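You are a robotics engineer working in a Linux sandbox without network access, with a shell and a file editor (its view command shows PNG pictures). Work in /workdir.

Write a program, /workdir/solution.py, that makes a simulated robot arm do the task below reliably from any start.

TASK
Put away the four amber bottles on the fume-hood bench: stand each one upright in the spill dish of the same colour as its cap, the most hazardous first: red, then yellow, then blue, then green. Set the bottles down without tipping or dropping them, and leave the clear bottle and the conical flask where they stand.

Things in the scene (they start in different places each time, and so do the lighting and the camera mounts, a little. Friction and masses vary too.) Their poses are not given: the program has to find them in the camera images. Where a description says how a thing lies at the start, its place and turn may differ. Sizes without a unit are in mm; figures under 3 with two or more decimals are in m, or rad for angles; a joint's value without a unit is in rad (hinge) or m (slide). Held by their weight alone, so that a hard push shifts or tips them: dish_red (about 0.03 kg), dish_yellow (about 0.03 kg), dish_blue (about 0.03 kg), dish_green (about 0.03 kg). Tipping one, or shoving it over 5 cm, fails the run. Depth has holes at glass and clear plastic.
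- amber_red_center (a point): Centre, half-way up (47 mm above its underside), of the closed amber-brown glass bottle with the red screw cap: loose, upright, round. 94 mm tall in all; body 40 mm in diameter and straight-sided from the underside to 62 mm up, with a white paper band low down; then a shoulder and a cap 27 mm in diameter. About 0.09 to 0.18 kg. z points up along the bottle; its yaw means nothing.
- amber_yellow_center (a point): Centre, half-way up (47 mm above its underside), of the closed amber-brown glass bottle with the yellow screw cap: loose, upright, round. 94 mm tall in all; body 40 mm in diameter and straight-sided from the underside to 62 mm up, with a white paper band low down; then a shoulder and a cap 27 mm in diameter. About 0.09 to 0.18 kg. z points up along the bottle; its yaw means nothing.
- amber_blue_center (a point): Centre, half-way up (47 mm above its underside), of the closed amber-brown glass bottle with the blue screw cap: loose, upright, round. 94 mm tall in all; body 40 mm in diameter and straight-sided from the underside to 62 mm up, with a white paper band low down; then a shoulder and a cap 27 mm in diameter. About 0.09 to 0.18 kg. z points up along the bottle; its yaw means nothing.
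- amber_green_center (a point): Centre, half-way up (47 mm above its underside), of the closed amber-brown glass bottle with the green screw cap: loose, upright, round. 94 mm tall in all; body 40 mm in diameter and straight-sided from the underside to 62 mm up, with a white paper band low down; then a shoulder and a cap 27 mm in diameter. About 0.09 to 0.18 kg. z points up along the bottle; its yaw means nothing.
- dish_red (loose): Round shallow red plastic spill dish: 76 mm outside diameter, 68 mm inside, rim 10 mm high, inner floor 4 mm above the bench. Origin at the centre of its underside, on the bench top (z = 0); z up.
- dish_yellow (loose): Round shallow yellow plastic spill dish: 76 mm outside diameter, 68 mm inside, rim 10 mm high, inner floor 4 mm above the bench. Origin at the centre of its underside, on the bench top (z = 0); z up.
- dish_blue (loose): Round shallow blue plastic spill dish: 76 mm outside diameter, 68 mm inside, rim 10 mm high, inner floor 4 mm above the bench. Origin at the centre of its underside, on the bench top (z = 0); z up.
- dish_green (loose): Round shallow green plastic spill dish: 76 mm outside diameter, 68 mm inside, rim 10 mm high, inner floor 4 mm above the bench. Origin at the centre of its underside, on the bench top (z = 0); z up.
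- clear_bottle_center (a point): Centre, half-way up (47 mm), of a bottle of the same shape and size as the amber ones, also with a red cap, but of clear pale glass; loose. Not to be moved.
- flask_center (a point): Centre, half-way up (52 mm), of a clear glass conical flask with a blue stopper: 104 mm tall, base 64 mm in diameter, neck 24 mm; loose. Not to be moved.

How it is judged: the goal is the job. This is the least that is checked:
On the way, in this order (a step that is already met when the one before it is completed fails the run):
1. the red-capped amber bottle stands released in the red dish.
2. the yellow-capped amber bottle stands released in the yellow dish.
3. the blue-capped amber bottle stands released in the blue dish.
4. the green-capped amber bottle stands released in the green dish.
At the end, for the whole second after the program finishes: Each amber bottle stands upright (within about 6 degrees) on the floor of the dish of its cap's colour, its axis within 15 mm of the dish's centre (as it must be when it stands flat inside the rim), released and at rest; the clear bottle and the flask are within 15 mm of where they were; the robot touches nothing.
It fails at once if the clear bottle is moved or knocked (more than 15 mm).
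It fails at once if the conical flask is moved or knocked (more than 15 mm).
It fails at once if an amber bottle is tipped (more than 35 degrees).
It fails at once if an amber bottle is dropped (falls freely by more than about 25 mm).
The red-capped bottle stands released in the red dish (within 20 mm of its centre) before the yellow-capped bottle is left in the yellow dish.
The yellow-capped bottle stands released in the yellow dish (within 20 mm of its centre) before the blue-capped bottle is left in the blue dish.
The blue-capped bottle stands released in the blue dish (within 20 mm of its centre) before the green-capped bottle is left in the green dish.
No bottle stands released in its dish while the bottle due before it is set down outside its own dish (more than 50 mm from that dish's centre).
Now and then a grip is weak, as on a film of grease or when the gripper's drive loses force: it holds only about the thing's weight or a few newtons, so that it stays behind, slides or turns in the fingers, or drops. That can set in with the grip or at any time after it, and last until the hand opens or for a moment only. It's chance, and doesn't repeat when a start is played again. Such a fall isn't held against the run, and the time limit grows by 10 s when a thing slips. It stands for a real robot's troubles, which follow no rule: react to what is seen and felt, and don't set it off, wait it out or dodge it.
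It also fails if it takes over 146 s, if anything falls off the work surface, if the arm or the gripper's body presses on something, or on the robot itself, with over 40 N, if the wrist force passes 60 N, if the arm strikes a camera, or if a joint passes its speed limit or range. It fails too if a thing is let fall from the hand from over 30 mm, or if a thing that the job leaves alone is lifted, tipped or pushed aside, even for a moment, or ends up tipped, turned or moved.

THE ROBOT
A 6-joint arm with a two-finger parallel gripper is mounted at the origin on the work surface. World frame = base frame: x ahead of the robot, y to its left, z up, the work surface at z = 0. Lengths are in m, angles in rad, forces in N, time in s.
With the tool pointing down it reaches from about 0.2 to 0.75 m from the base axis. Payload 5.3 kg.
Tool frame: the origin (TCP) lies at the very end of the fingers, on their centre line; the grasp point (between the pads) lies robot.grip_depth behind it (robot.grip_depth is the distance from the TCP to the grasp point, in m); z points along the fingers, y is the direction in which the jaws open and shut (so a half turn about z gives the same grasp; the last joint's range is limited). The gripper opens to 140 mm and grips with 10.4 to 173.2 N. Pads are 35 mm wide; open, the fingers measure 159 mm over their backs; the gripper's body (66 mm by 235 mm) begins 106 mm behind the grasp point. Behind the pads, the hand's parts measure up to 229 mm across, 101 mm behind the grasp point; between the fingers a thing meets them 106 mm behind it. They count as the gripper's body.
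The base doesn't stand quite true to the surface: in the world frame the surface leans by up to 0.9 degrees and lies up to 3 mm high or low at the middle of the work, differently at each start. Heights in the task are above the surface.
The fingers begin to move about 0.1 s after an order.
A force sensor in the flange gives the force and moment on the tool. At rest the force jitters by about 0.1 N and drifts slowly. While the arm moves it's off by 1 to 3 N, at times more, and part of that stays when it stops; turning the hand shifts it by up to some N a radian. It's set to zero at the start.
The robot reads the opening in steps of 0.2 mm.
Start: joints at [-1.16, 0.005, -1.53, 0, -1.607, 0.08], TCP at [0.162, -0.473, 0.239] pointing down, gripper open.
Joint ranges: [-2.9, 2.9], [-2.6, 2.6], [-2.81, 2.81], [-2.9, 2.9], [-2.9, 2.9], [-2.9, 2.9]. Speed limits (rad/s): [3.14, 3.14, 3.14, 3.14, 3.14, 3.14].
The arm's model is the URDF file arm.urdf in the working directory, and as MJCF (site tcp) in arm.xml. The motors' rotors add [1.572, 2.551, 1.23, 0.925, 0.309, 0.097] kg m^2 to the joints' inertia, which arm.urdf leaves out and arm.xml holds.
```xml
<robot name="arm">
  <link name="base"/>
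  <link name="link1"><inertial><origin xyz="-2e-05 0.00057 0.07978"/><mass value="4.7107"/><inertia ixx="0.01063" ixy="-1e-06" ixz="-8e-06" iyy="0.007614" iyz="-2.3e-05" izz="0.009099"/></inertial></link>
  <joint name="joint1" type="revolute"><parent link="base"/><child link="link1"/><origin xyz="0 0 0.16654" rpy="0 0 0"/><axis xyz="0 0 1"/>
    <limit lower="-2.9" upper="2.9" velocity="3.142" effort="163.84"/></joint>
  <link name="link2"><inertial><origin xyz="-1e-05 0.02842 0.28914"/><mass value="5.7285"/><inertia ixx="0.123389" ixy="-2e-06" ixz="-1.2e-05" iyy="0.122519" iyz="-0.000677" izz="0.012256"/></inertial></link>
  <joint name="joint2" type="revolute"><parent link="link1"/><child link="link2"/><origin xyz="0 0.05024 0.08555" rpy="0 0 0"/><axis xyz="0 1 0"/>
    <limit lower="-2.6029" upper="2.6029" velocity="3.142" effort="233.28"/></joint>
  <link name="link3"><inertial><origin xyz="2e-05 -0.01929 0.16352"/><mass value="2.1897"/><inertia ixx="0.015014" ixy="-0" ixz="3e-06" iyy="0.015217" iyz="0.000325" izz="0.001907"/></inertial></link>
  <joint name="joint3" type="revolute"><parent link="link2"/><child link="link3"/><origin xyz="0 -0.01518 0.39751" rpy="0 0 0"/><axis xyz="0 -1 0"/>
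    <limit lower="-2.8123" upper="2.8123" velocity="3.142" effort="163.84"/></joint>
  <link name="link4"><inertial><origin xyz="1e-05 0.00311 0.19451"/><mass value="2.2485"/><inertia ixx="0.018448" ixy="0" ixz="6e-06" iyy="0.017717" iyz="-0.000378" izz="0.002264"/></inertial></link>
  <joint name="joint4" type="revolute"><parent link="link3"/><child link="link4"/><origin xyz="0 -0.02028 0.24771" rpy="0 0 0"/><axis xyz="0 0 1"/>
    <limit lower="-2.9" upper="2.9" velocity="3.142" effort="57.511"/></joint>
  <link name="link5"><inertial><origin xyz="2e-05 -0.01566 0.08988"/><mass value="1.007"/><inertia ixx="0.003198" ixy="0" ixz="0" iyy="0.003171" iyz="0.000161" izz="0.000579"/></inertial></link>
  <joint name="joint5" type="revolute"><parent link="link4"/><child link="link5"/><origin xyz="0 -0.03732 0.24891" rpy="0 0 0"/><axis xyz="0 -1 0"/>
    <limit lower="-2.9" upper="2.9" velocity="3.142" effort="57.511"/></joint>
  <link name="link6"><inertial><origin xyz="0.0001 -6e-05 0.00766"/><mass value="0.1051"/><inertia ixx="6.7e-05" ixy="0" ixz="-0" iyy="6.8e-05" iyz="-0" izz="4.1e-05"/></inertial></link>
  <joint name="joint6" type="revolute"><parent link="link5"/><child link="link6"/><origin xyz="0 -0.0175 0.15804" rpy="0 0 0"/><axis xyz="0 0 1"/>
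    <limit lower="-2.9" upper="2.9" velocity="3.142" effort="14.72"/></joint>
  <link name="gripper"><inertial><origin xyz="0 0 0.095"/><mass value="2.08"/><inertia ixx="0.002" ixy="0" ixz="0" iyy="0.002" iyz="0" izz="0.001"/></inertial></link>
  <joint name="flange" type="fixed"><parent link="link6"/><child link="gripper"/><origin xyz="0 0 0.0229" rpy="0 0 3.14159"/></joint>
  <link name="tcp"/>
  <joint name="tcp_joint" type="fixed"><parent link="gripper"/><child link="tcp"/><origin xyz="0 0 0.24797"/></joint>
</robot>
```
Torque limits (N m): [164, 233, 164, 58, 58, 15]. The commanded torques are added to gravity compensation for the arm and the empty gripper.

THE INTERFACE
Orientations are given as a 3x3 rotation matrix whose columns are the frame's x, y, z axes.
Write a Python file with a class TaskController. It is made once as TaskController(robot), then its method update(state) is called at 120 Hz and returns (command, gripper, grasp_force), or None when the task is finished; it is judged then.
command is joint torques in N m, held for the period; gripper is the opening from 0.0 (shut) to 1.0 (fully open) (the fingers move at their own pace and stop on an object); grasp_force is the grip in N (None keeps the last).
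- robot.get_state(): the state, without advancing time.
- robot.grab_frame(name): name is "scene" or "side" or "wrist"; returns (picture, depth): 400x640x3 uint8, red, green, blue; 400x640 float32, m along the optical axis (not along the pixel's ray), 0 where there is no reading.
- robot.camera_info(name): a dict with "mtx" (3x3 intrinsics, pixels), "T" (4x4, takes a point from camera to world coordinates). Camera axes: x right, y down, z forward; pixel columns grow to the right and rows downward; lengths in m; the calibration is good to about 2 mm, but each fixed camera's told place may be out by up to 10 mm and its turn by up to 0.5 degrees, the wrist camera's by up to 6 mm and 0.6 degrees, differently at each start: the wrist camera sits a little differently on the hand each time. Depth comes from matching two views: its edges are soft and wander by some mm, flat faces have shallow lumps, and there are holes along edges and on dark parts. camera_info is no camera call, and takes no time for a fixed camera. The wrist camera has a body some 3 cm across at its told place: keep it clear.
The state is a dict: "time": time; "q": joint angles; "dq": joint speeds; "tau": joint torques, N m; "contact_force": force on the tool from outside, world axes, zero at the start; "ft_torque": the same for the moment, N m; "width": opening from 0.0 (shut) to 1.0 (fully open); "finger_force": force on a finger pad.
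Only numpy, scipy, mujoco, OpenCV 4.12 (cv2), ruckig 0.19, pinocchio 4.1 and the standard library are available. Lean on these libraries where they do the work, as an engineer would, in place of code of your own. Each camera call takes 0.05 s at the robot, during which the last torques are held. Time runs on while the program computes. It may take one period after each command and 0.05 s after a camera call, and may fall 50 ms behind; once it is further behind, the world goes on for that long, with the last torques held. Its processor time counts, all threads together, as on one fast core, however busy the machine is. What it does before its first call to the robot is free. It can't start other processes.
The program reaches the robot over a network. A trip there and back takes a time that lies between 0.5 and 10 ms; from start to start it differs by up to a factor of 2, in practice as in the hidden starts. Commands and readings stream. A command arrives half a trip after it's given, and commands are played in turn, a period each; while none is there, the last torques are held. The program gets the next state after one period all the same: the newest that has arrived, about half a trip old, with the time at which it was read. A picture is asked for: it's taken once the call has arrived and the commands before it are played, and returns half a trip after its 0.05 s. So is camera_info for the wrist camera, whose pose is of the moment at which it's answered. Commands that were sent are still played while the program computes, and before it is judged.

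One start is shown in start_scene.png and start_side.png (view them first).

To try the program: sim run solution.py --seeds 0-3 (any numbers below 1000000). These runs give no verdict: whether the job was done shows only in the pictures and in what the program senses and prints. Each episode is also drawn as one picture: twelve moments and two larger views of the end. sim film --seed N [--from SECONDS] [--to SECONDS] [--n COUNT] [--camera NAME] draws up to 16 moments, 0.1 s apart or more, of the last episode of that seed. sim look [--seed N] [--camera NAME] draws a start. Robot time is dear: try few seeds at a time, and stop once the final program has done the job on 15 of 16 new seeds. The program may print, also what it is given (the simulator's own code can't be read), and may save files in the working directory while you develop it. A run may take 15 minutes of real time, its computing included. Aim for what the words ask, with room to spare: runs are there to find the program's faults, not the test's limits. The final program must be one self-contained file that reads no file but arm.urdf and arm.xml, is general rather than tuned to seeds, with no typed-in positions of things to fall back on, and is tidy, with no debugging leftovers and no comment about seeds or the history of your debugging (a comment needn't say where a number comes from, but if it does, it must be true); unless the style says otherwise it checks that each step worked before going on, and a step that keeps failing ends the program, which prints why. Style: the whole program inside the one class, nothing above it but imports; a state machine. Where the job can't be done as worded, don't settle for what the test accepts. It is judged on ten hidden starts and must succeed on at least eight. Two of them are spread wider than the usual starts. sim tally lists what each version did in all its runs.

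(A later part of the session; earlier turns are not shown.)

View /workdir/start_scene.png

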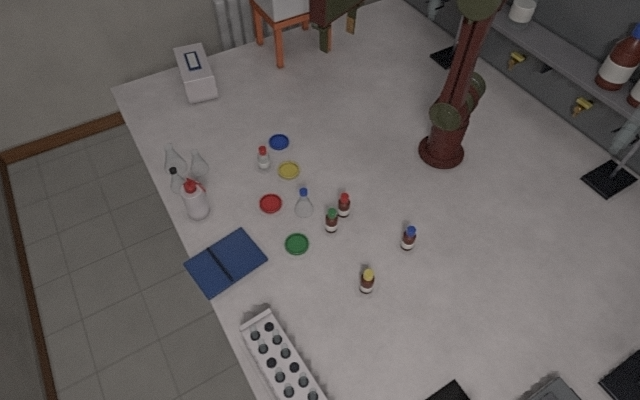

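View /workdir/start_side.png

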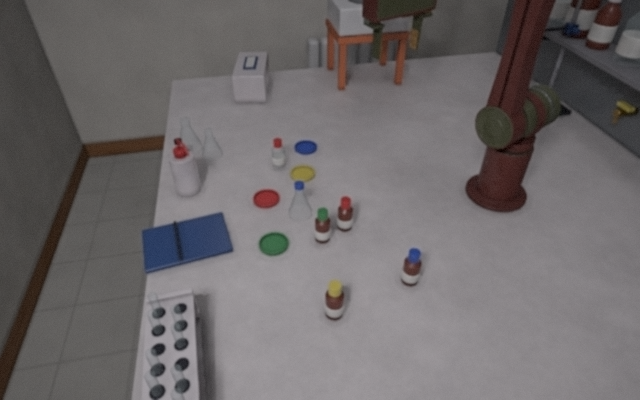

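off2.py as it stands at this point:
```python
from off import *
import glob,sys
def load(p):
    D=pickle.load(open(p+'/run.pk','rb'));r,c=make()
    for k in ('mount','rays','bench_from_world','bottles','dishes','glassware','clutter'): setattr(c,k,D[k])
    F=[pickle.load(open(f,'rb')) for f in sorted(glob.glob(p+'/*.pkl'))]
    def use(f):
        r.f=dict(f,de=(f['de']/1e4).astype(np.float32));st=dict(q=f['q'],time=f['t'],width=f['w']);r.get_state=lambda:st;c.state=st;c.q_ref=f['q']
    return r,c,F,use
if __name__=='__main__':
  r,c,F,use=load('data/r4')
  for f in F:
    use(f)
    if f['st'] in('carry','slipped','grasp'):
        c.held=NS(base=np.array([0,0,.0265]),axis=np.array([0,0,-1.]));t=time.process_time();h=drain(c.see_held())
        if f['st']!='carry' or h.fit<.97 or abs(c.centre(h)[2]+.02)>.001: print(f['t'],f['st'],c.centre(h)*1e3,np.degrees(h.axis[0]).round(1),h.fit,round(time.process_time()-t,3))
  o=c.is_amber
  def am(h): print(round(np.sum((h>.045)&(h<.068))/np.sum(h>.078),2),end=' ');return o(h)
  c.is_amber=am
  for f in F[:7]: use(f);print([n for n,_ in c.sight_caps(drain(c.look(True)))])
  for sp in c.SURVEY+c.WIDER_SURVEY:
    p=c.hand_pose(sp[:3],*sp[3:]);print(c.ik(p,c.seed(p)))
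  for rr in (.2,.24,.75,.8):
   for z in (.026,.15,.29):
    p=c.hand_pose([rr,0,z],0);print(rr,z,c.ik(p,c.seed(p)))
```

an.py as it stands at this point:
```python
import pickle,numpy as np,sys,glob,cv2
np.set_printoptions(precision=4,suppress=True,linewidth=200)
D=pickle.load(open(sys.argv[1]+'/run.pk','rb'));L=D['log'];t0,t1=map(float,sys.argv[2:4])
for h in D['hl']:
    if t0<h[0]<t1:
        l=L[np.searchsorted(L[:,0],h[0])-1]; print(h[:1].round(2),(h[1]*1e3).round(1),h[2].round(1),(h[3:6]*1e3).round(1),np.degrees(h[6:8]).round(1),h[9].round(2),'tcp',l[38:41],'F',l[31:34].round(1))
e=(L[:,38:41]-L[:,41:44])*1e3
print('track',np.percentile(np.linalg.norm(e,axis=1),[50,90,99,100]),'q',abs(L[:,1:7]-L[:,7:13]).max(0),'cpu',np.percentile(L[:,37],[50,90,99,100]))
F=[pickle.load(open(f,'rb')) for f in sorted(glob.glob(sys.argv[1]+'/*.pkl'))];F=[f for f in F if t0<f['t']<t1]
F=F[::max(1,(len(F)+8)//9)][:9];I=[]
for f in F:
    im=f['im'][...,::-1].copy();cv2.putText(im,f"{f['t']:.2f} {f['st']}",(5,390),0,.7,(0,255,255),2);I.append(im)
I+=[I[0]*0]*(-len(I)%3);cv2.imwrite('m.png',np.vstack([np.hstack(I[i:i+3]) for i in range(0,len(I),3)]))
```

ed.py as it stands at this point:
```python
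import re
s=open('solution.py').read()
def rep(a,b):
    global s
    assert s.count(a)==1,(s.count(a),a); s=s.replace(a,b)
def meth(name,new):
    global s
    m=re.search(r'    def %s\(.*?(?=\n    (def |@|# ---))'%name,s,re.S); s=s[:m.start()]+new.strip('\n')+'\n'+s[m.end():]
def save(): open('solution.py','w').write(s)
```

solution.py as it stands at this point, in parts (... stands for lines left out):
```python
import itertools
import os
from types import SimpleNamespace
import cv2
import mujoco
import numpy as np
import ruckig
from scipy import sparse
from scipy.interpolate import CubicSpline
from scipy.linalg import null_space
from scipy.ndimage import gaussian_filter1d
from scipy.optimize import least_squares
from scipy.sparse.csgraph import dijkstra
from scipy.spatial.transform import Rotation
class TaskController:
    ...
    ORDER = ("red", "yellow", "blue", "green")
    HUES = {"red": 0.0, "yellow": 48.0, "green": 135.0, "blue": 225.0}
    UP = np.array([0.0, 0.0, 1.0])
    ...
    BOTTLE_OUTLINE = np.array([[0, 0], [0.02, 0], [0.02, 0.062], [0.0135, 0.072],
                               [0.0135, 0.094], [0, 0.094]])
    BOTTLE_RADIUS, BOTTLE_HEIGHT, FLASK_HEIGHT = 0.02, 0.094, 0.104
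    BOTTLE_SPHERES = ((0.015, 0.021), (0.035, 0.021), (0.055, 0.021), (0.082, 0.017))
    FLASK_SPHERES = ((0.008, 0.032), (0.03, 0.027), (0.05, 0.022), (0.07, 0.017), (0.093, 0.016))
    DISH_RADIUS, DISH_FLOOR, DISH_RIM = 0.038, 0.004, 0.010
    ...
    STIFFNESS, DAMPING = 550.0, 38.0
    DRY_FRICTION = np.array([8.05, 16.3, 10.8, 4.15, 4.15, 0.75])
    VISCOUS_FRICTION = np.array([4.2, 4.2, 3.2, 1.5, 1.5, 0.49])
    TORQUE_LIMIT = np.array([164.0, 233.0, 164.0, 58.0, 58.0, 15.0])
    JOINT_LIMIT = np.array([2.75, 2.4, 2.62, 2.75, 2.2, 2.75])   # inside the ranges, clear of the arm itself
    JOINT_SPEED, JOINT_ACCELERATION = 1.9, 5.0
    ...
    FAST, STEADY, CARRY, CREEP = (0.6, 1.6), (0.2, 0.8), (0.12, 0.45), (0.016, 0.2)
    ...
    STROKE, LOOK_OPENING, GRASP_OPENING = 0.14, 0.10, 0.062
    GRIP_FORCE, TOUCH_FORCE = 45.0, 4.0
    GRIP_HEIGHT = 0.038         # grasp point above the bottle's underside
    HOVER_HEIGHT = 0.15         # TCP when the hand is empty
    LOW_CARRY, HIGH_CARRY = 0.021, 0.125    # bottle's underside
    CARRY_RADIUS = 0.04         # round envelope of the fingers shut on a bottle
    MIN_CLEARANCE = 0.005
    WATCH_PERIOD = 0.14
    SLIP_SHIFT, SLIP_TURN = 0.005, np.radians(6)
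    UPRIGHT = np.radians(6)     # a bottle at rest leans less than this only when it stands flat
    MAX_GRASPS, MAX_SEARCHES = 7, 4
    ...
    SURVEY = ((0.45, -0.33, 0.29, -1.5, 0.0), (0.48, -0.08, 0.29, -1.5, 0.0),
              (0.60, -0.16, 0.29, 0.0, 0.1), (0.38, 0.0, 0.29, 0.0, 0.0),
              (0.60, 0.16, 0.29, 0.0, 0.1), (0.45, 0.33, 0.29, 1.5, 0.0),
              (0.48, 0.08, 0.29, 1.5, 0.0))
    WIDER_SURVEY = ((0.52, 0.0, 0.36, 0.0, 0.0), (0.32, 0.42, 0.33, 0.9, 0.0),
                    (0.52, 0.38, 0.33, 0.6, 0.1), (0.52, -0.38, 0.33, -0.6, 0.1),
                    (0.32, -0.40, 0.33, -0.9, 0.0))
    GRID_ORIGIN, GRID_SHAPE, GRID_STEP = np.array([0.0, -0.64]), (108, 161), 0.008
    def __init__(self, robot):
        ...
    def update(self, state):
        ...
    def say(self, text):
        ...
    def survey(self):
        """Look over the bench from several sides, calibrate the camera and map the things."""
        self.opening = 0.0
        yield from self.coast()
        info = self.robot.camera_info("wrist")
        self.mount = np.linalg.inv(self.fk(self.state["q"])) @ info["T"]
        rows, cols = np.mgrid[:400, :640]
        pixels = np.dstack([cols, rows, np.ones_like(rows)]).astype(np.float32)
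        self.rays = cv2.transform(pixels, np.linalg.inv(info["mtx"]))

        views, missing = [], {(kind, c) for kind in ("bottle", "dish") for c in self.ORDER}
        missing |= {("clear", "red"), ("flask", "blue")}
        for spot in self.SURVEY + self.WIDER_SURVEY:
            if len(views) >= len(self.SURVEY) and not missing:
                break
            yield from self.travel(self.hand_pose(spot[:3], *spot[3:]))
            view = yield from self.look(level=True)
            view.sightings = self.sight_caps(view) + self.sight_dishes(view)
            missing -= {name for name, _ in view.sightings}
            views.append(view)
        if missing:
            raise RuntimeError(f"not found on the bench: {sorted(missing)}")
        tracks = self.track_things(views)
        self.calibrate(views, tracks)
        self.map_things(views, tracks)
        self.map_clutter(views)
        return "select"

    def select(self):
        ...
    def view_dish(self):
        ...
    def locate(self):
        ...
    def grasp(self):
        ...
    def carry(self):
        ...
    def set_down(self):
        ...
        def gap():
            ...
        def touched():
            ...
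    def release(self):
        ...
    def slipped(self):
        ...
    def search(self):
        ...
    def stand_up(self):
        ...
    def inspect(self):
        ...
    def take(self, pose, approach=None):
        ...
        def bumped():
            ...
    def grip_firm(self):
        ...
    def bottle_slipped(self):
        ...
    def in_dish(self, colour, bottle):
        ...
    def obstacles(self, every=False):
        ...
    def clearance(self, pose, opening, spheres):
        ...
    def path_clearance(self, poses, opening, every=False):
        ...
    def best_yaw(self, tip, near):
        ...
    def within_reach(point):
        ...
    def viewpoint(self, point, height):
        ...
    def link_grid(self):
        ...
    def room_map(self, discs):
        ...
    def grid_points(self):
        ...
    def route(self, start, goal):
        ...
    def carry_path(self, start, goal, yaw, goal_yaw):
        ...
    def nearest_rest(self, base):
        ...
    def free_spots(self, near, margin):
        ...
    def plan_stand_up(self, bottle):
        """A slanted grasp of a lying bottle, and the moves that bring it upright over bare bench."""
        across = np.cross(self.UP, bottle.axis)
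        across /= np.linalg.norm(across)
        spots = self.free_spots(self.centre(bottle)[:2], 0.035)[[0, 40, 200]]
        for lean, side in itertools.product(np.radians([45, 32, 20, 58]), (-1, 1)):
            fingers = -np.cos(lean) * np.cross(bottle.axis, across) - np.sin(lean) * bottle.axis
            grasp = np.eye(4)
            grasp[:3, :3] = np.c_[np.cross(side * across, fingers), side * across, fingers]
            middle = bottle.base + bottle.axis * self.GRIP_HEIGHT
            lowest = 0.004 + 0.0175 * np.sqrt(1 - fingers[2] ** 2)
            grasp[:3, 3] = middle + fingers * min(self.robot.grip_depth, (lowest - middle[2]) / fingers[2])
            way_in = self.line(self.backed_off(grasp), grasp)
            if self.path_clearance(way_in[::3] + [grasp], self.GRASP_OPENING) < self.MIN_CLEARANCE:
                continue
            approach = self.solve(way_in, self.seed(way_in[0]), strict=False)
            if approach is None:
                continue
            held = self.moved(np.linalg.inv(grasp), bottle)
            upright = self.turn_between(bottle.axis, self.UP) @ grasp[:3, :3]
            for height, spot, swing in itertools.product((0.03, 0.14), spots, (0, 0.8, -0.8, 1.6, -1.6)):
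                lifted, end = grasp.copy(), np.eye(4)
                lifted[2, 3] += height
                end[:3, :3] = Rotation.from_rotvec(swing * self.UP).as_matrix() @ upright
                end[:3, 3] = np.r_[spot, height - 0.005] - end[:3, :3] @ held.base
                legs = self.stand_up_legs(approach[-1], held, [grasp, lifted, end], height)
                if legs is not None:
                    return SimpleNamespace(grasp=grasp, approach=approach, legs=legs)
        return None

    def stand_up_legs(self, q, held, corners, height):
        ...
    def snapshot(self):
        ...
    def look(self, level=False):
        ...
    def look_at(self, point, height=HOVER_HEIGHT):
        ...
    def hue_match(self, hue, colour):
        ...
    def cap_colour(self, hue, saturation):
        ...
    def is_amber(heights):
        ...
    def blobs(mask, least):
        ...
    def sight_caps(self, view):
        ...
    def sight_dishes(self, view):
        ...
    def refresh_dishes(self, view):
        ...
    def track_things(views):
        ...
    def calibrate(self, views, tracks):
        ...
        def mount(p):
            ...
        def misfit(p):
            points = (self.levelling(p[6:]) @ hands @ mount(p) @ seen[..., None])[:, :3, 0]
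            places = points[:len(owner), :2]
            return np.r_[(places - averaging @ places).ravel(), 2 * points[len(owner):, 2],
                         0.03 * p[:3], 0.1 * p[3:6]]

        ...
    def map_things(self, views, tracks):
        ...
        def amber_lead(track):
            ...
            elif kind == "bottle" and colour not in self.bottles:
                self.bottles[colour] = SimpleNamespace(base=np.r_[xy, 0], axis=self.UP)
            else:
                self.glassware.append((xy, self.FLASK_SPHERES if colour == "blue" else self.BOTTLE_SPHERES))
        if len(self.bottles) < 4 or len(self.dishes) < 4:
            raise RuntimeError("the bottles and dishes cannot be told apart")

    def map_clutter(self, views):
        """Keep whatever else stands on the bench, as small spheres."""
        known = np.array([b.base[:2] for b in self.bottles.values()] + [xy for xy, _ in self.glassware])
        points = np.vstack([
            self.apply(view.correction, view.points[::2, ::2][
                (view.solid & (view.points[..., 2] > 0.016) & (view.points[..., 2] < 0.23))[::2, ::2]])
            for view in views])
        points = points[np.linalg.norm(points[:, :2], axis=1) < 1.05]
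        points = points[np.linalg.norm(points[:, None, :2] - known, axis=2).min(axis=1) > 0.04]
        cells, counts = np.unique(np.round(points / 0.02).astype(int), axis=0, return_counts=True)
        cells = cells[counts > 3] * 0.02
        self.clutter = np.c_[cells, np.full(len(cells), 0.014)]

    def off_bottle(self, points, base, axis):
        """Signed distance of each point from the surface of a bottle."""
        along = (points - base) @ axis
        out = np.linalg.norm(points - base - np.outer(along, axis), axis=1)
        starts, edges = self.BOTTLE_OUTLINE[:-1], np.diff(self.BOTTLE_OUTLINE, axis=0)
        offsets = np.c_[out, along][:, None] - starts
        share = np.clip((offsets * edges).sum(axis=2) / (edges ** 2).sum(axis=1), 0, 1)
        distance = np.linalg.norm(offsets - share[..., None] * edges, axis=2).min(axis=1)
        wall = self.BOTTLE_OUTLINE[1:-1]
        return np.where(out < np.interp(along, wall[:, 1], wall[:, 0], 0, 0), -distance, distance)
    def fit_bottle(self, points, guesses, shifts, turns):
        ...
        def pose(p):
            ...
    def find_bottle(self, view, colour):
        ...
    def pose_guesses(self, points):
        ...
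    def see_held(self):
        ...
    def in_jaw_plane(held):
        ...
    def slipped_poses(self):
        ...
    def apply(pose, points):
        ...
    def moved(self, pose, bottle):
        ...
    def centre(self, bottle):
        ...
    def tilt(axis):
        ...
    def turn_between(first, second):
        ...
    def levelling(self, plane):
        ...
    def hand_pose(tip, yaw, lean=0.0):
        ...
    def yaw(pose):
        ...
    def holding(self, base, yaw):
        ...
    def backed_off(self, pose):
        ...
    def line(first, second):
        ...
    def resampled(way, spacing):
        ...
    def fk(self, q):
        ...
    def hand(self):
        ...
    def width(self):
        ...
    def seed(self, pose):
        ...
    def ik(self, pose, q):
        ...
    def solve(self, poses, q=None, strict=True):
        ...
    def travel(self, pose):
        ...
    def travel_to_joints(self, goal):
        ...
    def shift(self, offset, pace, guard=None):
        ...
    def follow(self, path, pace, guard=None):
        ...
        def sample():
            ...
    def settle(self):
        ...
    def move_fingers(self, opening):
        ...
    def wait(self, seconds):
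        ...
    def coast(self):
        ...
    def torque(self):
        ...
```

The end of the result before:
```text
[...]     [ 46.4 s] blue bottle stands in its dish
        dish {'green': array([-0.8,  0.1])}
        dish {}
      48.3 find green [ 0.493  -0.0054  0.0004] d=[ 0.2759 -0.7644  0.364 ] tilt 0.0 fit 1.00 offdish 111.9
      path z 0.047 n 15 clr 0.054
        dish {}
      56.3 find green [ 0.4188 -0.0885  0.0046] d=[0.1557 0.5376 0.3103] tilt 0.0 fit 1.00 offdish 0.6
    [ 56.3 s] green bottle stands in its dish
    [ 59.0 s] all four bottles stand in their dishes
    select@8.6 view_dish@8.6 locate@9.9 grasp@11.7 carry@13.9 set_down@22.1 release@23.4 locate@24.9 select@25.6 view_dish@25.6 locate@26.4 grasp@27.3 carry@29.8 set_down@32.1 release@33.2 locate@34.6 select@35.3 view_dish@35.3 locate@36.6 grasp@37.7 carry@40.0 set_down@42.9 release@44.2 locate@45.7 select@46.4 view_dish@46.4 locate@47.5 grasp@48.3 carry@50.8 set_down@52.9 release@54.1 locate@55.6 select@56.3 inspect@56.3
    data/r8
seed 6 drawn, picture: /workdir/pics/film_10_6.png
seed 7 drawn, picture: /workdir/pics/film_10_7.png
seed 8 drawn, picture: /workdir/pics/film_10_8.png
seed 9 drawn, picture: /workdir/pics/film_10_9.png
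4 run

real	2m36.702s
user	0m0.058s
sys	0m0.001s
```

```bash
cd /workdir; cat > off3.py <<'E'
from off2 import *
import cv2
r,c,F,use=load('data/r5');print(c.dishes,c.bottles,c.glassware);C=c.clutter;print(len(C),C[np.linalg.norm(C[:,:2]-c.dishes['red'],axis=1)<.2])
cv2.imwrite('m.png',np.vstack([np.hstack([f['im'][...,::-1] for f in F[i:i+3]]) for i in (0,3,6)]))
for p in ('r4','r5','r6','r7','r8'):
    r,c,F,use=load('data/'+p);o=[]
    for f in F[1:7]:
        use(f);_,cl,so=drain(c.snapshot());P=c.apply(c.mount,cl[so&(cl[...,2]<.28)])
        P=P[(abs(P[:,1])<.008)&(abs(P[:,0]-.018)<.004)&(P[:,2]>-.06)];o.append(np.r_[P[:,2].max(),np.percentile(P[:,2],99),np.median(P[:,0])])
    print(p,np.mean(o,0)*1e3,np.std(o,0)*1e3,'bench mid',c.bench_from_world[2]@[.5,0,0,1])
E
python off3.py; python an.py data/r7 28.5 30 | head -20; python off3.py >/dev/null
```

View /workdir/m.png

```text
{'blue': array([ 0.6395, -0.218 ]), 'yellow': array([ 0.3963, -0.2357]), 'red': array([0.4313, 0.075 ]), 'green': array([0.3838, 0.2775])} {'red': namespace(base=array([ 0.5403, -0.0331,  0.0011]), axis=array([0., 0., 1.]), fit=np.float64(1.0)), 'green': namespace(base=array([0.6117, 0.1965, 0.    ]), axis=array([0., 0., 1.])), 'yellow': namespace(base=array([0.5725, 0.0588, 0.    ]), axis=array([0., 0., 1.])), 'blue': namespace(base=array([0.467 , 0.1733, 0.    ]), axis=array([0., 0., 1.]))} [(array([ 0.6394, -0.3142]), ((0.015, 0.021), (0.035, 0.021), (0.055, 0.021), (0.082, 0.017))), (array([ 0.5019, -0.2832]), ((0.008, 0.032), (0.03, 0.027), (0.05, 0.022), (0.07, 0.017), (0.093, 0.016)))]
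352 [[0.44  0.08  0.02  0.014]]
r4 [ -6.5442 -10.7707  17.3831] [3.3685 0.3513 0.1263] bench mid 0.004063999334487689
r5 [ 2.0107 -0.7721 17.2709] [0.534  0.3678 0.0531] bench mid 0.012605777208683977
r6 [-11.1572 -14.434   16.9428] [2.7185 0.3956 0.0562] bench mid -0.007480234390150917
r7 [-11.6208 -14.5858  17.1374] [1.8962 0.6828 0.0783] bench mid -0.006288058288778387
r8 [-0.7818 -5.0133 17.0887] [3.1445 0.5476 0.0556] bench mid 0.0074425197110488395
[28.53] 39.1 45.0 [  0.8   0.  -19.8] [0. 0.] 1.0 tcp [ 0.5876 -0.0621  0.0463] F [-6.5 -9.3 -1.8]
[28.67] 39.1 45.0 [  0.9   0.  -19.8] [-0.4  0. ] 1.0 tcp [ 0.5865 -0.0725  0.0464] F [-6.5 -9.5 -3.7]
[28.81] 39.1 45.0 [  0.6   0.  -19.9] [-0.2  0. ] 1.0 tcp [ 0.5873 -0.0892  0.0473] F [ -6.9 -10.1  -2.5]
[28.95] 39.1 45.0 [  0.8   0.  -19.8] [-0.3  0. ] 1.0 tcp [ 0.5927 -0.1053  0.0476] F [ -6.9 -10.1  -2. ]
[29.09] 39.6 15.3 [  0.8   0.  -19.8] [0.1 0. ] 0.99 tcp [ 0.5974 -0.1214  0.0475] F [ -6.5 -10.2  -2.6]
[29.4] 39.1 45.0 [  0.2   0.  -15. ] [-0.1  0. ] 1.0 tcp [ 0.5996 -0.1385  0.0475] F [ -6.9 -10.4  -2. ]
track [0.7073 1.2313 1.7673 2.4291] q [0.0013 0.0037 0.004  0.0016 0.0047 0.0039] cpu [0.     0.0003 0.0292 0.2078]
```

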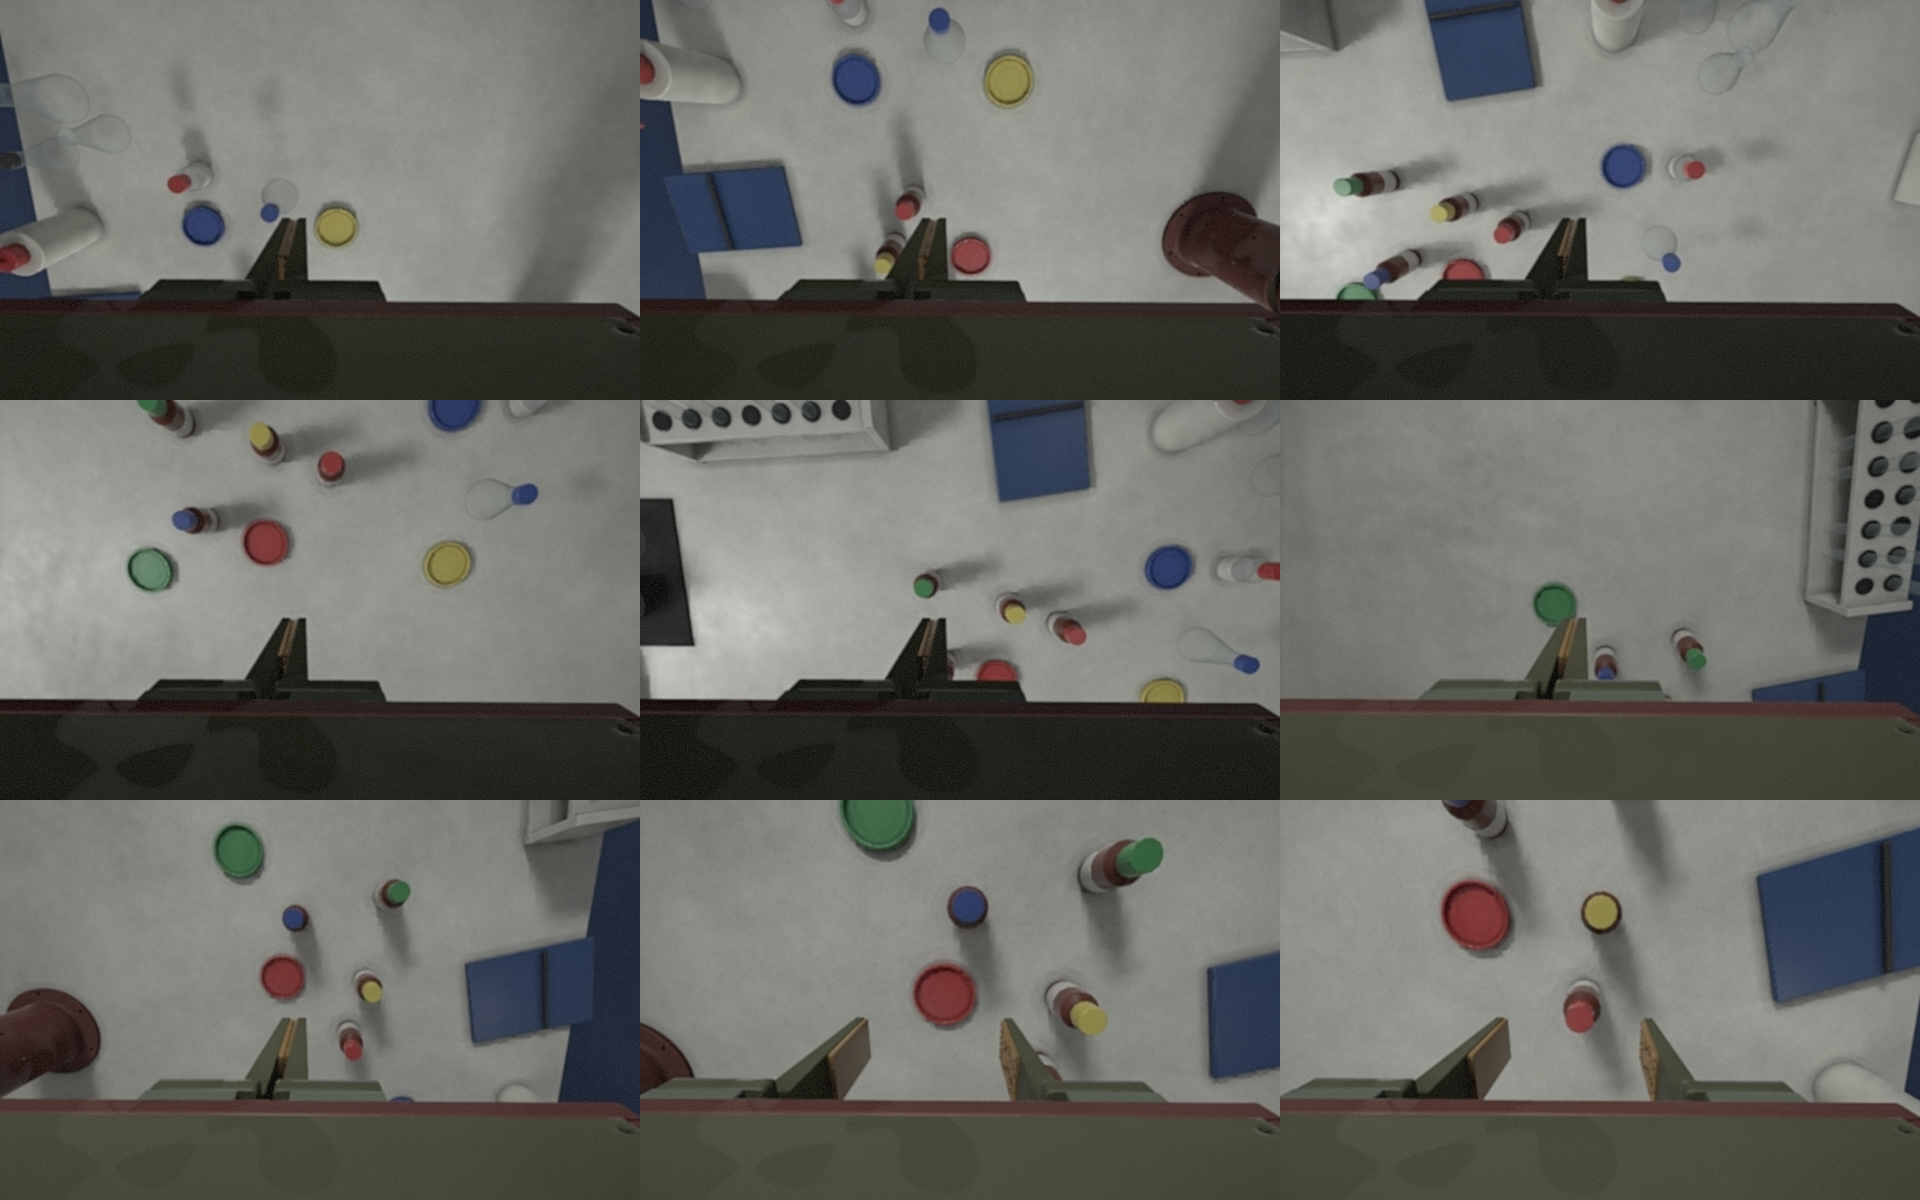

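```bash
cd /workdir; cat > e2.py <<'E'
from ed import *
import ed
meth('map_clutter','''
    def map_clutter(self, views):
        """Keep whatever else stands on the bench, as small spheres."""
        known = np.array([b.base[:2] for b in self.bottles.values()] + list(self.dishes.values())
                         + [xy for xy, _ in self.glassware])
        patches = [np.zeros((0, 3))]
        for view in views:
            height = view.points[..., 2]
            by_hand = cv2.dilate((view.seen & (height > 0.25)).astype(np.uint8), np.ones((13, 13), np.uint8))
            patches += [self.apply(view.correction, view.points[blob][::4])
                        for blob in self.blobs(view.solid & (height > 0.016) & (by_hand == 0), 80)]
        points = np.vstack(patches)
        points = points[np.linalg.norm(points[:, :2], axis=1) < 1.05]
        points = points[np.linalg.norm(points[:, None, :2] - known, axis=2).min(axis=1) > 0.045]
        cells, counts = np.unique(np.round(points / 0.02).astype(int), axis=0, return_counts=True)
        cells = cells[counts > 3] * 0.02
        self.clutter = np.c_[cells, np.full(len(cells), 0.014)]
''')
rep('''            return np.r_[(places - averaging @ places).ravel(), 2 * points[len(owner):, 2],
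                         0.03 * p[:3], 0.1 * p[3:6]]''','''            # The views say little about height: the bench lies close to z = 0 amid the things.
            bench_height = p[6:] @ np.r_[places.mean(axis=0), 1]
            return np.r_[(places - averaging @ places).ravel(), 2 * points[len(owner):, 2],
                         0.03 * p[:3], 0.1 * p[3:6], 3 * bench_height]''')
rep("lowest = 0.004 + 0.0175","lowest = 0.006 + 0.0175")
save()
E
python e2.py; cat > inj.py <<'E'

Dev=TaskController
class TaskController(Dev):
    PLAN=PLANX
    loose=None
    def carry(s):
        mode=s.PLAN.pop(s.colour,None)
        if mode and mode[0]=='topple':
            st=s.bottles[s.colour].base[:2]; spot=s.free_spots(st,mode[3])[0]; yaw=s.yaw(s.hand()); gy=np.arctan2(spot[1],spot[0])+mode[2]
            poses=s.carry_path(st,spot,yaw,gy)
            for leg in (s.line(s.hand(),poses[0]),poses): yield from s.follow(s.solve(leg),s.STEADY)
            p=s.hand_pose(np.r_[spot,.016],gy,mode[1]); p[:3,3]-=p[:3,:3]@s.held.base
            yield from s.follow(s.solve(s.line(s.hand(),p)),s.STEADY); s.say('INJECT topple')
            s.opening=.062; yield from s.wait(.6)
            s.bottles[s.colour]=s.moved(s.hand(),s.held); return 'release'
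        if mode: s.loose=[mode,s.state['time']]
        return (yield from super().carry())
    def update(s,st):
        on=False
        if s.loose:
            mode,t0=s.loose
            if s.cur in('release','locate'): s.loose=None
            elif len(s.loose[0])>3 or (s.cur=='carry' and st['time']>t0+1 and np.linalg.norm(s.hand()[:2,3]-s.dishes[s.colour])<mode[1]):
                if len(mode)==3: s.say('INJECT loose'); s.loose[0]=mode+(1,)
                on=True
        r=super().update(st)
        return (r[0],mode[2]/.14,r[2]) if on and r is not None and s.cur!='release' else r
    def grip_firm(s):
        return True if s.loose and len(s.loose[0])>3 else super().grip_firm()
    def plan_stand_up(s,b):
        t=time.process_time();p=super().plan_stand_up(b);print('  plan',round(time.process_time()-t,2),b.axis,p and (p.grasp[:3,2],p.grasp[:3,3],p.approach[-1],p.legs[-1][-1]));return p
E
mk(){ (cat solution.py devtail.py; sed "s/PLANX/$1/" inj.py) > $2; }
mk "dict(red=('topple',.6,0.,.06),yellow=('loose',.15,.0405),blue=('topple',-.6,1.3,.06))" inj1.py
sim run inj1.py --seeds 8-9
```

```text
seed 8: ran (122.72 s, 0.56 s of it while the program computed)
  peaks (forces smoothed over 0.04 s; joint_speed as a share of its limit): {'wrist_N': 12.16, 'joint_speed': 0.61}
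  printed:
    ['cc-red', 'fffff-blue', 'dddd-yellow', 'dddd-blue', 'bbbbb-red', 'ddd-red', 'bbbb-green', 'bbbb-yellow', 'bbb-blue', 'ddd-green']
    cal mm [ 2.5685 -0.7614 -2.5249] deg [ 0.0856 -0.1968 -0.1791] bench [ 0.0055  0.0013  1.     -0.0028] n [4, 5, 7, 7, 6, 2, 6] glass [(array([ 0.6387, -0.3144]), 4), (array([ 0.5012, -0.2835]), 5)]
        dish {'red': array([0.2, 0.6])}
        dish {}
      10.3 find red [ 0.5398 -0.033   0.0012] d=[-1.1539  0.0683  1.1682] tilt 0.0 fit 1.00 offdish 153.2
      path z 0.047 n 6 clr 0.051
    [ 16.7 s] INJECT topple
        dish {}
      19.9 find red [ 0.5014 -0.0533  0.0213] d=[-26.633    2.6887   5.2521] tilt 90.7 fit 1.00 offdish 146.4
        dish {'red': array([-0. , -0.5])}
        dish {}
      21.6 find red [ 0.5016 -0.0528  0.0214] d=[0.2542 0.5474 0.1372] tilt 90.7 fit 1.00 offdish 145.5
    [ 21.6 s] red bottle lies on its side
      22.0 find red [ 0.5022 -0.0536  0.0215] d=[ 0.6118 -0.8825  0.0671] tilt 90.5 fit 1.00 offdish 146.6
      plan 0.03 [-0.9895  0.144  -0.008 ] (array([ 0.5311, -0.0773, -0.8438]), array([ 0.4683, -0.0487,  0.0154]), array([ 0.097 , -0.5562, -2.5917, -0.2409, -0.5716,  0.4083]), array([-0.7488,  0.4687, -1.7185,  0.7908, -1.6411,  0.7607]))
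        dish {}
      33.7 find red [ 0.4575 -0.0467  0.0013] d=[1.4594 1.2821 3.5416] tilt 0.0 fit 1.00 offdish 124.2
        dish {'red': array([-0.6,  0.1])}
        dish {}
      35.4 find red [ 0.4571 -0.0463  0.0011] d=[-0.3282  0.3713 -0.2215] tilt 0.0 fit 1.00 offdish 124.0
      path z 0.047 n 16 clr 0.053
        dish {'red': array([-0.3, -0.2])}
      43.4 find red [0.4309 0.0736 0.0052] d=[ 0.2025 -1.1535  0.3683] tilt 0.0 fit 1.00 offdish 1.0
    [ 43.4 s] red bottle stands in its dish
        dish {'yellow': array([-0.6,  0.9])}
        dish {}
      45.9 find yellow [0.5724 0.0591 0.0011] d=[0.0432 0.3234 1.0958] tilt 0.0 fit 0.99 offdish 342.2
      path z 0.047 n 39 clr 0.053
    [ 50.9 s] INJECT loose
    [ 51.5 s] the grip on the yellow bottle is slipping
        dish {}
      54.3 find yellow [ 0.4137 -0.1206  0.001 ] d=[-0.4277  1.8574  4.0009] tilt 0.0 fit 1.00 offdish 115.0
        dish {'yellow': array([-0. ,  0.1])}
        dish {}
      55.9 find yellow [ 0.4143 -0.1206  0.0012] d=[0.5323 0.031  0.2046] tilt 0.0 fit 1.00 offdish 115.0
      path z 0.047 n 15 clr 0.054
        dish {'yellow': array([ 0.2, -0.3])}
      63.8 find yellow [ 0.3962 -0.2331  0.0052] d=[-0.1504  1.1273  0.4391] tilt 0.0 fit 0.99 offdish 1.4
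    [ 63.8 s] yellow bottle stands in its dish
        dish {'blue': array([-0.8,  1.5])}
        dish {}
      66.3 find blue [0.4669 0.1715 0.0012] d=[ 0.5805 -2.0634  1.2092] tilt 0.0 fit 0.99 offdish 424.3
      path z 0.047 n 6 clr 0.045
    [ 74.4 s] INJECT topple
        dish {}
      77.5 find blue [0.4707 0.2183 0.0214] d=[-1.273  26.345   5.4041] tilt 90.9 fit 0.99 offdish 466.2
        dish {'blue': array([0.7, 0.4])}
        dish {}
      80.6 find blue [0.47   0.219  0.0215] d=[-0.7426  0.6264  0.1254] tilt 91.0 fit 0.99 offdish 466.9
    [ 80.6 s] blue bottle lies on its side
      81.0 find blue [0.4703 0.2183 0.0214] d=[ 0.3206 -0.6883 -0.1238] tilt 90.6 fit 1.00 offdish 466.1
      plan 0.01 [-0.1154  0.9933 -0.0111] (array([ 0.0825, -0.7101, -0.6992]), array([0.4662, 0.2535, 0.0185]), array([ 0.9592,  0.7294, -1.3754, -0.4954, -1.6776, -0.6168]), array([ 0.1561,  0.7246, -1.1738,  0.5558, -1.8111, -2.3545]))
        dish {}
      92.7 find blue [0.4791 0.2647 0.0011] d=[-0.859   0.7077  3.6467] tilt 0.0 fit 1.00 offdish 506.8
        dish {'blue': array([-0.1,  0. ])}
        dish {}
      95.8 find blue [0.478  0.2651 0.0011] d=[-1.1573  0.3822 -0.0118] tilt 0.0 fit 1.00 offdish 507.5
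      path z 0.047 n 57 clr 0.045
        dish {'blue': array([0.1, 0.4])}
      107.2 find blue [ 0.638  -0.2146  0.005 ] d=[-0.6437  1.6894  0.3189] tilt 0.0 fit 1.00 offdish 1.5
    [107.2 s] blue bottle stands in its dish
        dish {'green': array([ 0. , -0.1])}
        dish {}
      110.0 find green [0.6102 0.1951 0.0012] d=[-0.9645 -0.6312  1.168 ] tilt 0.0 fit 0.99 offdish 240.9
      path z 0.047 n 29 clr 0.067
        dish {'green': array([-0.1, -0.1])}
      119.0 find green [0.384  0.2761 0.0051] d=[ 0.3379 -1.1997  0.0511] tilt 0.0 fit 0.99 offdish 1.2
    [119.0 s] green bottle stands in its dish
    [121.3 s] all four bottles stand in their dishes
    select@8.4 view_dish@8.5 locate@9.4 grasp@10.3 carry@12.7 release@17.3 locate@18.9 view_dish@19.9 locate@20.8 stand_up@21.6 set_down@28.7 release@30.6 locate@32.7 view_dish@33.7 locate@34.6 grasp@35.4 carry@37.9 set_down@40.0 release@41.3 locate@42.7 select@43.4 view_dish@43.4 locate@44.6 grasp@45.9 carry@48.4 slipped@51.5 set_down@51.9 release@52.5 locate@53.9 view_dish@54.3 locate@55.1 grasp@55.9 carry@58.4 set_down@60.5 release@61.7 locate@63.2 select@63.8 view_dish@63.9 locate@64.9 grasp@66.3 carry@68.6 release@75.0 locate@76.6 view_dish@77.5 locate@79.0 stand_up@80.6 set_down@87.8 release@89.7 locate@91.7 view_dish@92.7 locate@94.2 grasp@95.8 carry@98.2 set_down@103.8 release@105.1 locate@106.6 select@107.2 view_dish@107.2 locate@109.0 grasp@110.0 carry@112.4 set_down@115.6 release@116.8 locate@118.3 select@119.0 inspect@119.0
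    data/r10
seed 9: ran (124.72 s, 0.75 s of it while the program computed)
  peaks (forces smoothed over 0.04 s; joint_speed as a share of its limit): {'wrist_N': 10.61, 'joint_speed': 0.61}
  printed:
    ['ff-blue', 'bbbb-red', 'bbbb-blue', 'cccc-red', 'dddd-blue', 'ddd-green', 'bbb-green', 'ddd-red', 'dddd-yellow', 'bb-yellow']
    cal mm [-1.9297 -0.4755 -1.1421] deg [-0.3624 -0.0775  0.0932] bench [ 0.0103  0.0054  0.9999 -0.0059] n [2, 4, 8, 5, 8, 2, 4] glass [(array([ 0.6325, -0.2925]), 5), (array([ 0.6181, -0.0406]), 4)]
        dish {'red': array([-0.4, -0.2])}
        dish {}
      11.4 find red [ 0.5519 -0.2888  0.0005] d=[-0.6688  1.1424  0.5011] tilt 0.0 fit 1.00 offdish 633.5
      path z 0.047 n 9 clr 0.037
    [ 16.9 s] INJECT topple
        dish {}
      20.0 find red [ 0.4753 -0.276   0.0206] d=[-20.6964  11.9672   4.6056] tilt 90.4 fit 1.00 offdish 634.1
        dish {'red': array([-0.5, -1.3])}
        dish {}
      23.8 find red [ 0.4768 -0.2759  0.0204] d=[ 1.4725  0.1287 -0.201 ] tilt 90.2 fit 1.00 offdish 632.3
    [ 23.8 s] red bottle lies on its side
      24.4 find red [ 0.4755 -0.2758  0.0205] d=[-1.2594  0.0595  0.1285] tilt 90.3 fit 1.00 offdish 632.5
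      plan 0.02 [-0.8622  0.5066 -0.0057] (array([ 0.461 , -0.2709, -0.845 ]), array([ 0.4455, -0.2582,  0.0154]), array([-0.3715, -0.3888, -2.4803, -0.1916, -0.5067,  0.2986]), array([-1.1197,  0.5531, -1.5769,  0.7979, -1.6666,  0.8109]))
        dish {}
      35.9 find red [ 0.4337 -0.2545  0.0006] d=[1.6962 1.4955 3.2341] tilt 0.0 fit 1.00 offdish 623.1
        dish {'red': array([-0.9,  0.2])}
        dish {}
      39.7 find red [ 0.4337 -0.2542  0.0005] d=[ 0.0239  0.3363 -0.1088] tilt 0.0 fit 1.00 offdish 622.8
      path z 0.047 n 78 clr 0.049
        dish {}
      53.0 find red [0.621  0.3377 0.0045] d=[-0.0769 -2.0624  0.722 ] tilt 0.0 fit 1.00 offdish 2.1
    [ 53.0 s] red bottle stands in its dish
        dish {'yellow': array([-1.4, -0.6])}
        dish {}
      54.7 find yellow [0.4522 0.2294 0.0006] d=[ 0.0182 -0.5303  0.5542] tilt 0.0 fit 1.00 offdish 142.4
      path z 0.047 n 18 clr 0.047
    [ 58.2 s] INJECT loose
    [ 58.7 s] the grip on the yellow bottle is slipping
        dish {}
      61.5 find yellow [0.4756 0.2772 0.0006] d=[-0.5454 -0.2383  3.6018] tilt 0.0 fit 1.00 offdish 90.5
        dish {'yellow': array([-0. , -0.3])}
        dish {}
      62.9 find yellow [0.4763 0.2773 0.0005] d=[ 0.7514  0.114  -0.1376] tilt 0.0 fit 1.00 offdish 90.0
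      path z 0.047 n 13 clr 0.047
        dish {'yellow': array([0.4, 1.2])}
      70.7 find yellow [0.492  0.3652 0.0047] d=[ 1.0046 -0.8133  0.7773] tilt 0.0 fit 0.99 offdish 2.1
    [ 70.7 s] yellow bottle stands in its dish
        dish {'blue': array([-1.5,  0.1])}
        dish {}
      72.9 find blue [ 0.6482 -0.1146  0.0004] d=[0.7658 0.9884 0.416 ] tilt 0.0 fit 1.00 offdish 156.0
      path z 0.047 n 8 clr 0.026
    [ 80.3 s] INJECT topple
        dish {}
      83.7 find blue [ 0.6834 -0.1319  0.0209] d=[11.4107 20.1202  4.8567] tilt 90.7 fit 1.00 offdish 170.9
        dish {'blue': array([1.1, 1.2])}
        dish {}
      85.5 find blue [ 0.6838 -0.1322  0.0208] d=[ 0.4025 -0.2868 -0.0568] tilt 90.9 fit 1.00 offdish 172.4
    [ 85.5 s] blue bottle lies on its side
      85.8 find blue [ 0.6844 -0.1315  0.0207] d=[ 0.5461  0.6374 -0.1442] tilt 90.6 fit 1.00 offdish 171.7
      plan 0.02 [ 0.4835  0.8753 -0.0103] (array([-0.1701, -0.3079, -0.9361]), array([ 0.7013, -0.1009,  0.0122]), array([ 0.0911,  0.8304, -0.9937, -0.2999, -1.5378, -0.9329]), array([-0.6852,  0.2812, -2.1951,  1.8403, -0.9106, -2.4552]))
        dish {}
      99.8 find blue [ 0.6894 -0.1114  0.0003] d=[1.4125 0.5948 2.6334] tilt 0.0 fit 1.00 offdish 152.0
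        dish {'blue': array([ 0.2, -1.2])}
        dish {}
      101.5 find blue [ 0.6891 -0.1115  0.0005] d=[-0.2784 -0.1323  0.1667] tilt 0.0 fit 1.00 offdish 150.9
      path z 0.047 n 20 clr 0.041
        dish {'blue': array([-0.1,  0.3])}
      110.0 find blue [0.6773 0.0379 0.0045] d=[-0.2948 -0.9931  0.463 ] tilt 0.0 fit 1.00 offdish 1.3
    [110.0 s] blue bottle stands in its dish
        dish {'green': array([-0.8,  0.5])}
        dish {}
      111.9 find green [ 0.4927 -0.0058  0.0004] d=[ 0.077  -0.8648  0.4343] tilt 0.0 fit 0.99 offdish 110.0
      path z 0.047 n 15 clr 0.067
        dish {}
      119.9 find green [ 0.4208 -0.088   0.0045] d=[-0.1569  1.1209  0.2484] tilt 0.0 fit 1.00 offdish 1.1
    [119.9 s] green bottle stands in its dish
    [123.2 s] all four bottles stand in their dishes
    select@8.4 view_dish@8.4 locate@9.6 grasp@11.4 carry@13.8 release@17.5 locate@19.0 view_dish@20.0 locate@21.9 stand_up@23.8 set_down@30.9 release@32.8 locate@34.9 view_dish@35.9 locate@37.8 grasp@39.7 carry@42.2 set_down@49.5 release@50.8 locate@52.3 select@53.0 view_dish@53.0 locate@53.8 grasp@54.7 carry@57.2 slipped@58.7 set_down@59.0 release@59.6 locate@61.0 view_dish@61.5 locate@62.2 grasp@62.9 carry@65.4 set_down@67.3 release@68.6 locate@70.1 select@70.7 view_dish@70.8 locate@72.0 grasp@72.9 carry@75.3 release@80.9 locate@82.5 view_dish@83.7 locate@84.6 stand_up@85.5 set_down@94.1 release@96.0 locate@98.1 view_dish@99.8 locate@100.7 grasp@101.5 carry@104.0 set_down@106.6 release@107.9 locate@109.3 select@110.0 view_dish@110.0 locate@111.1 grasp@111.9 carry@114.4 set_down@116.5 release@117.8 locate@119.2 select@119.9 inspect@119.9
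    data/r9
seed 8 drawn, picture: /workdir/pics/film_12_8.png
seed 9 drawn, picture: /workdir/pics/film_12_9.png
2 run
```

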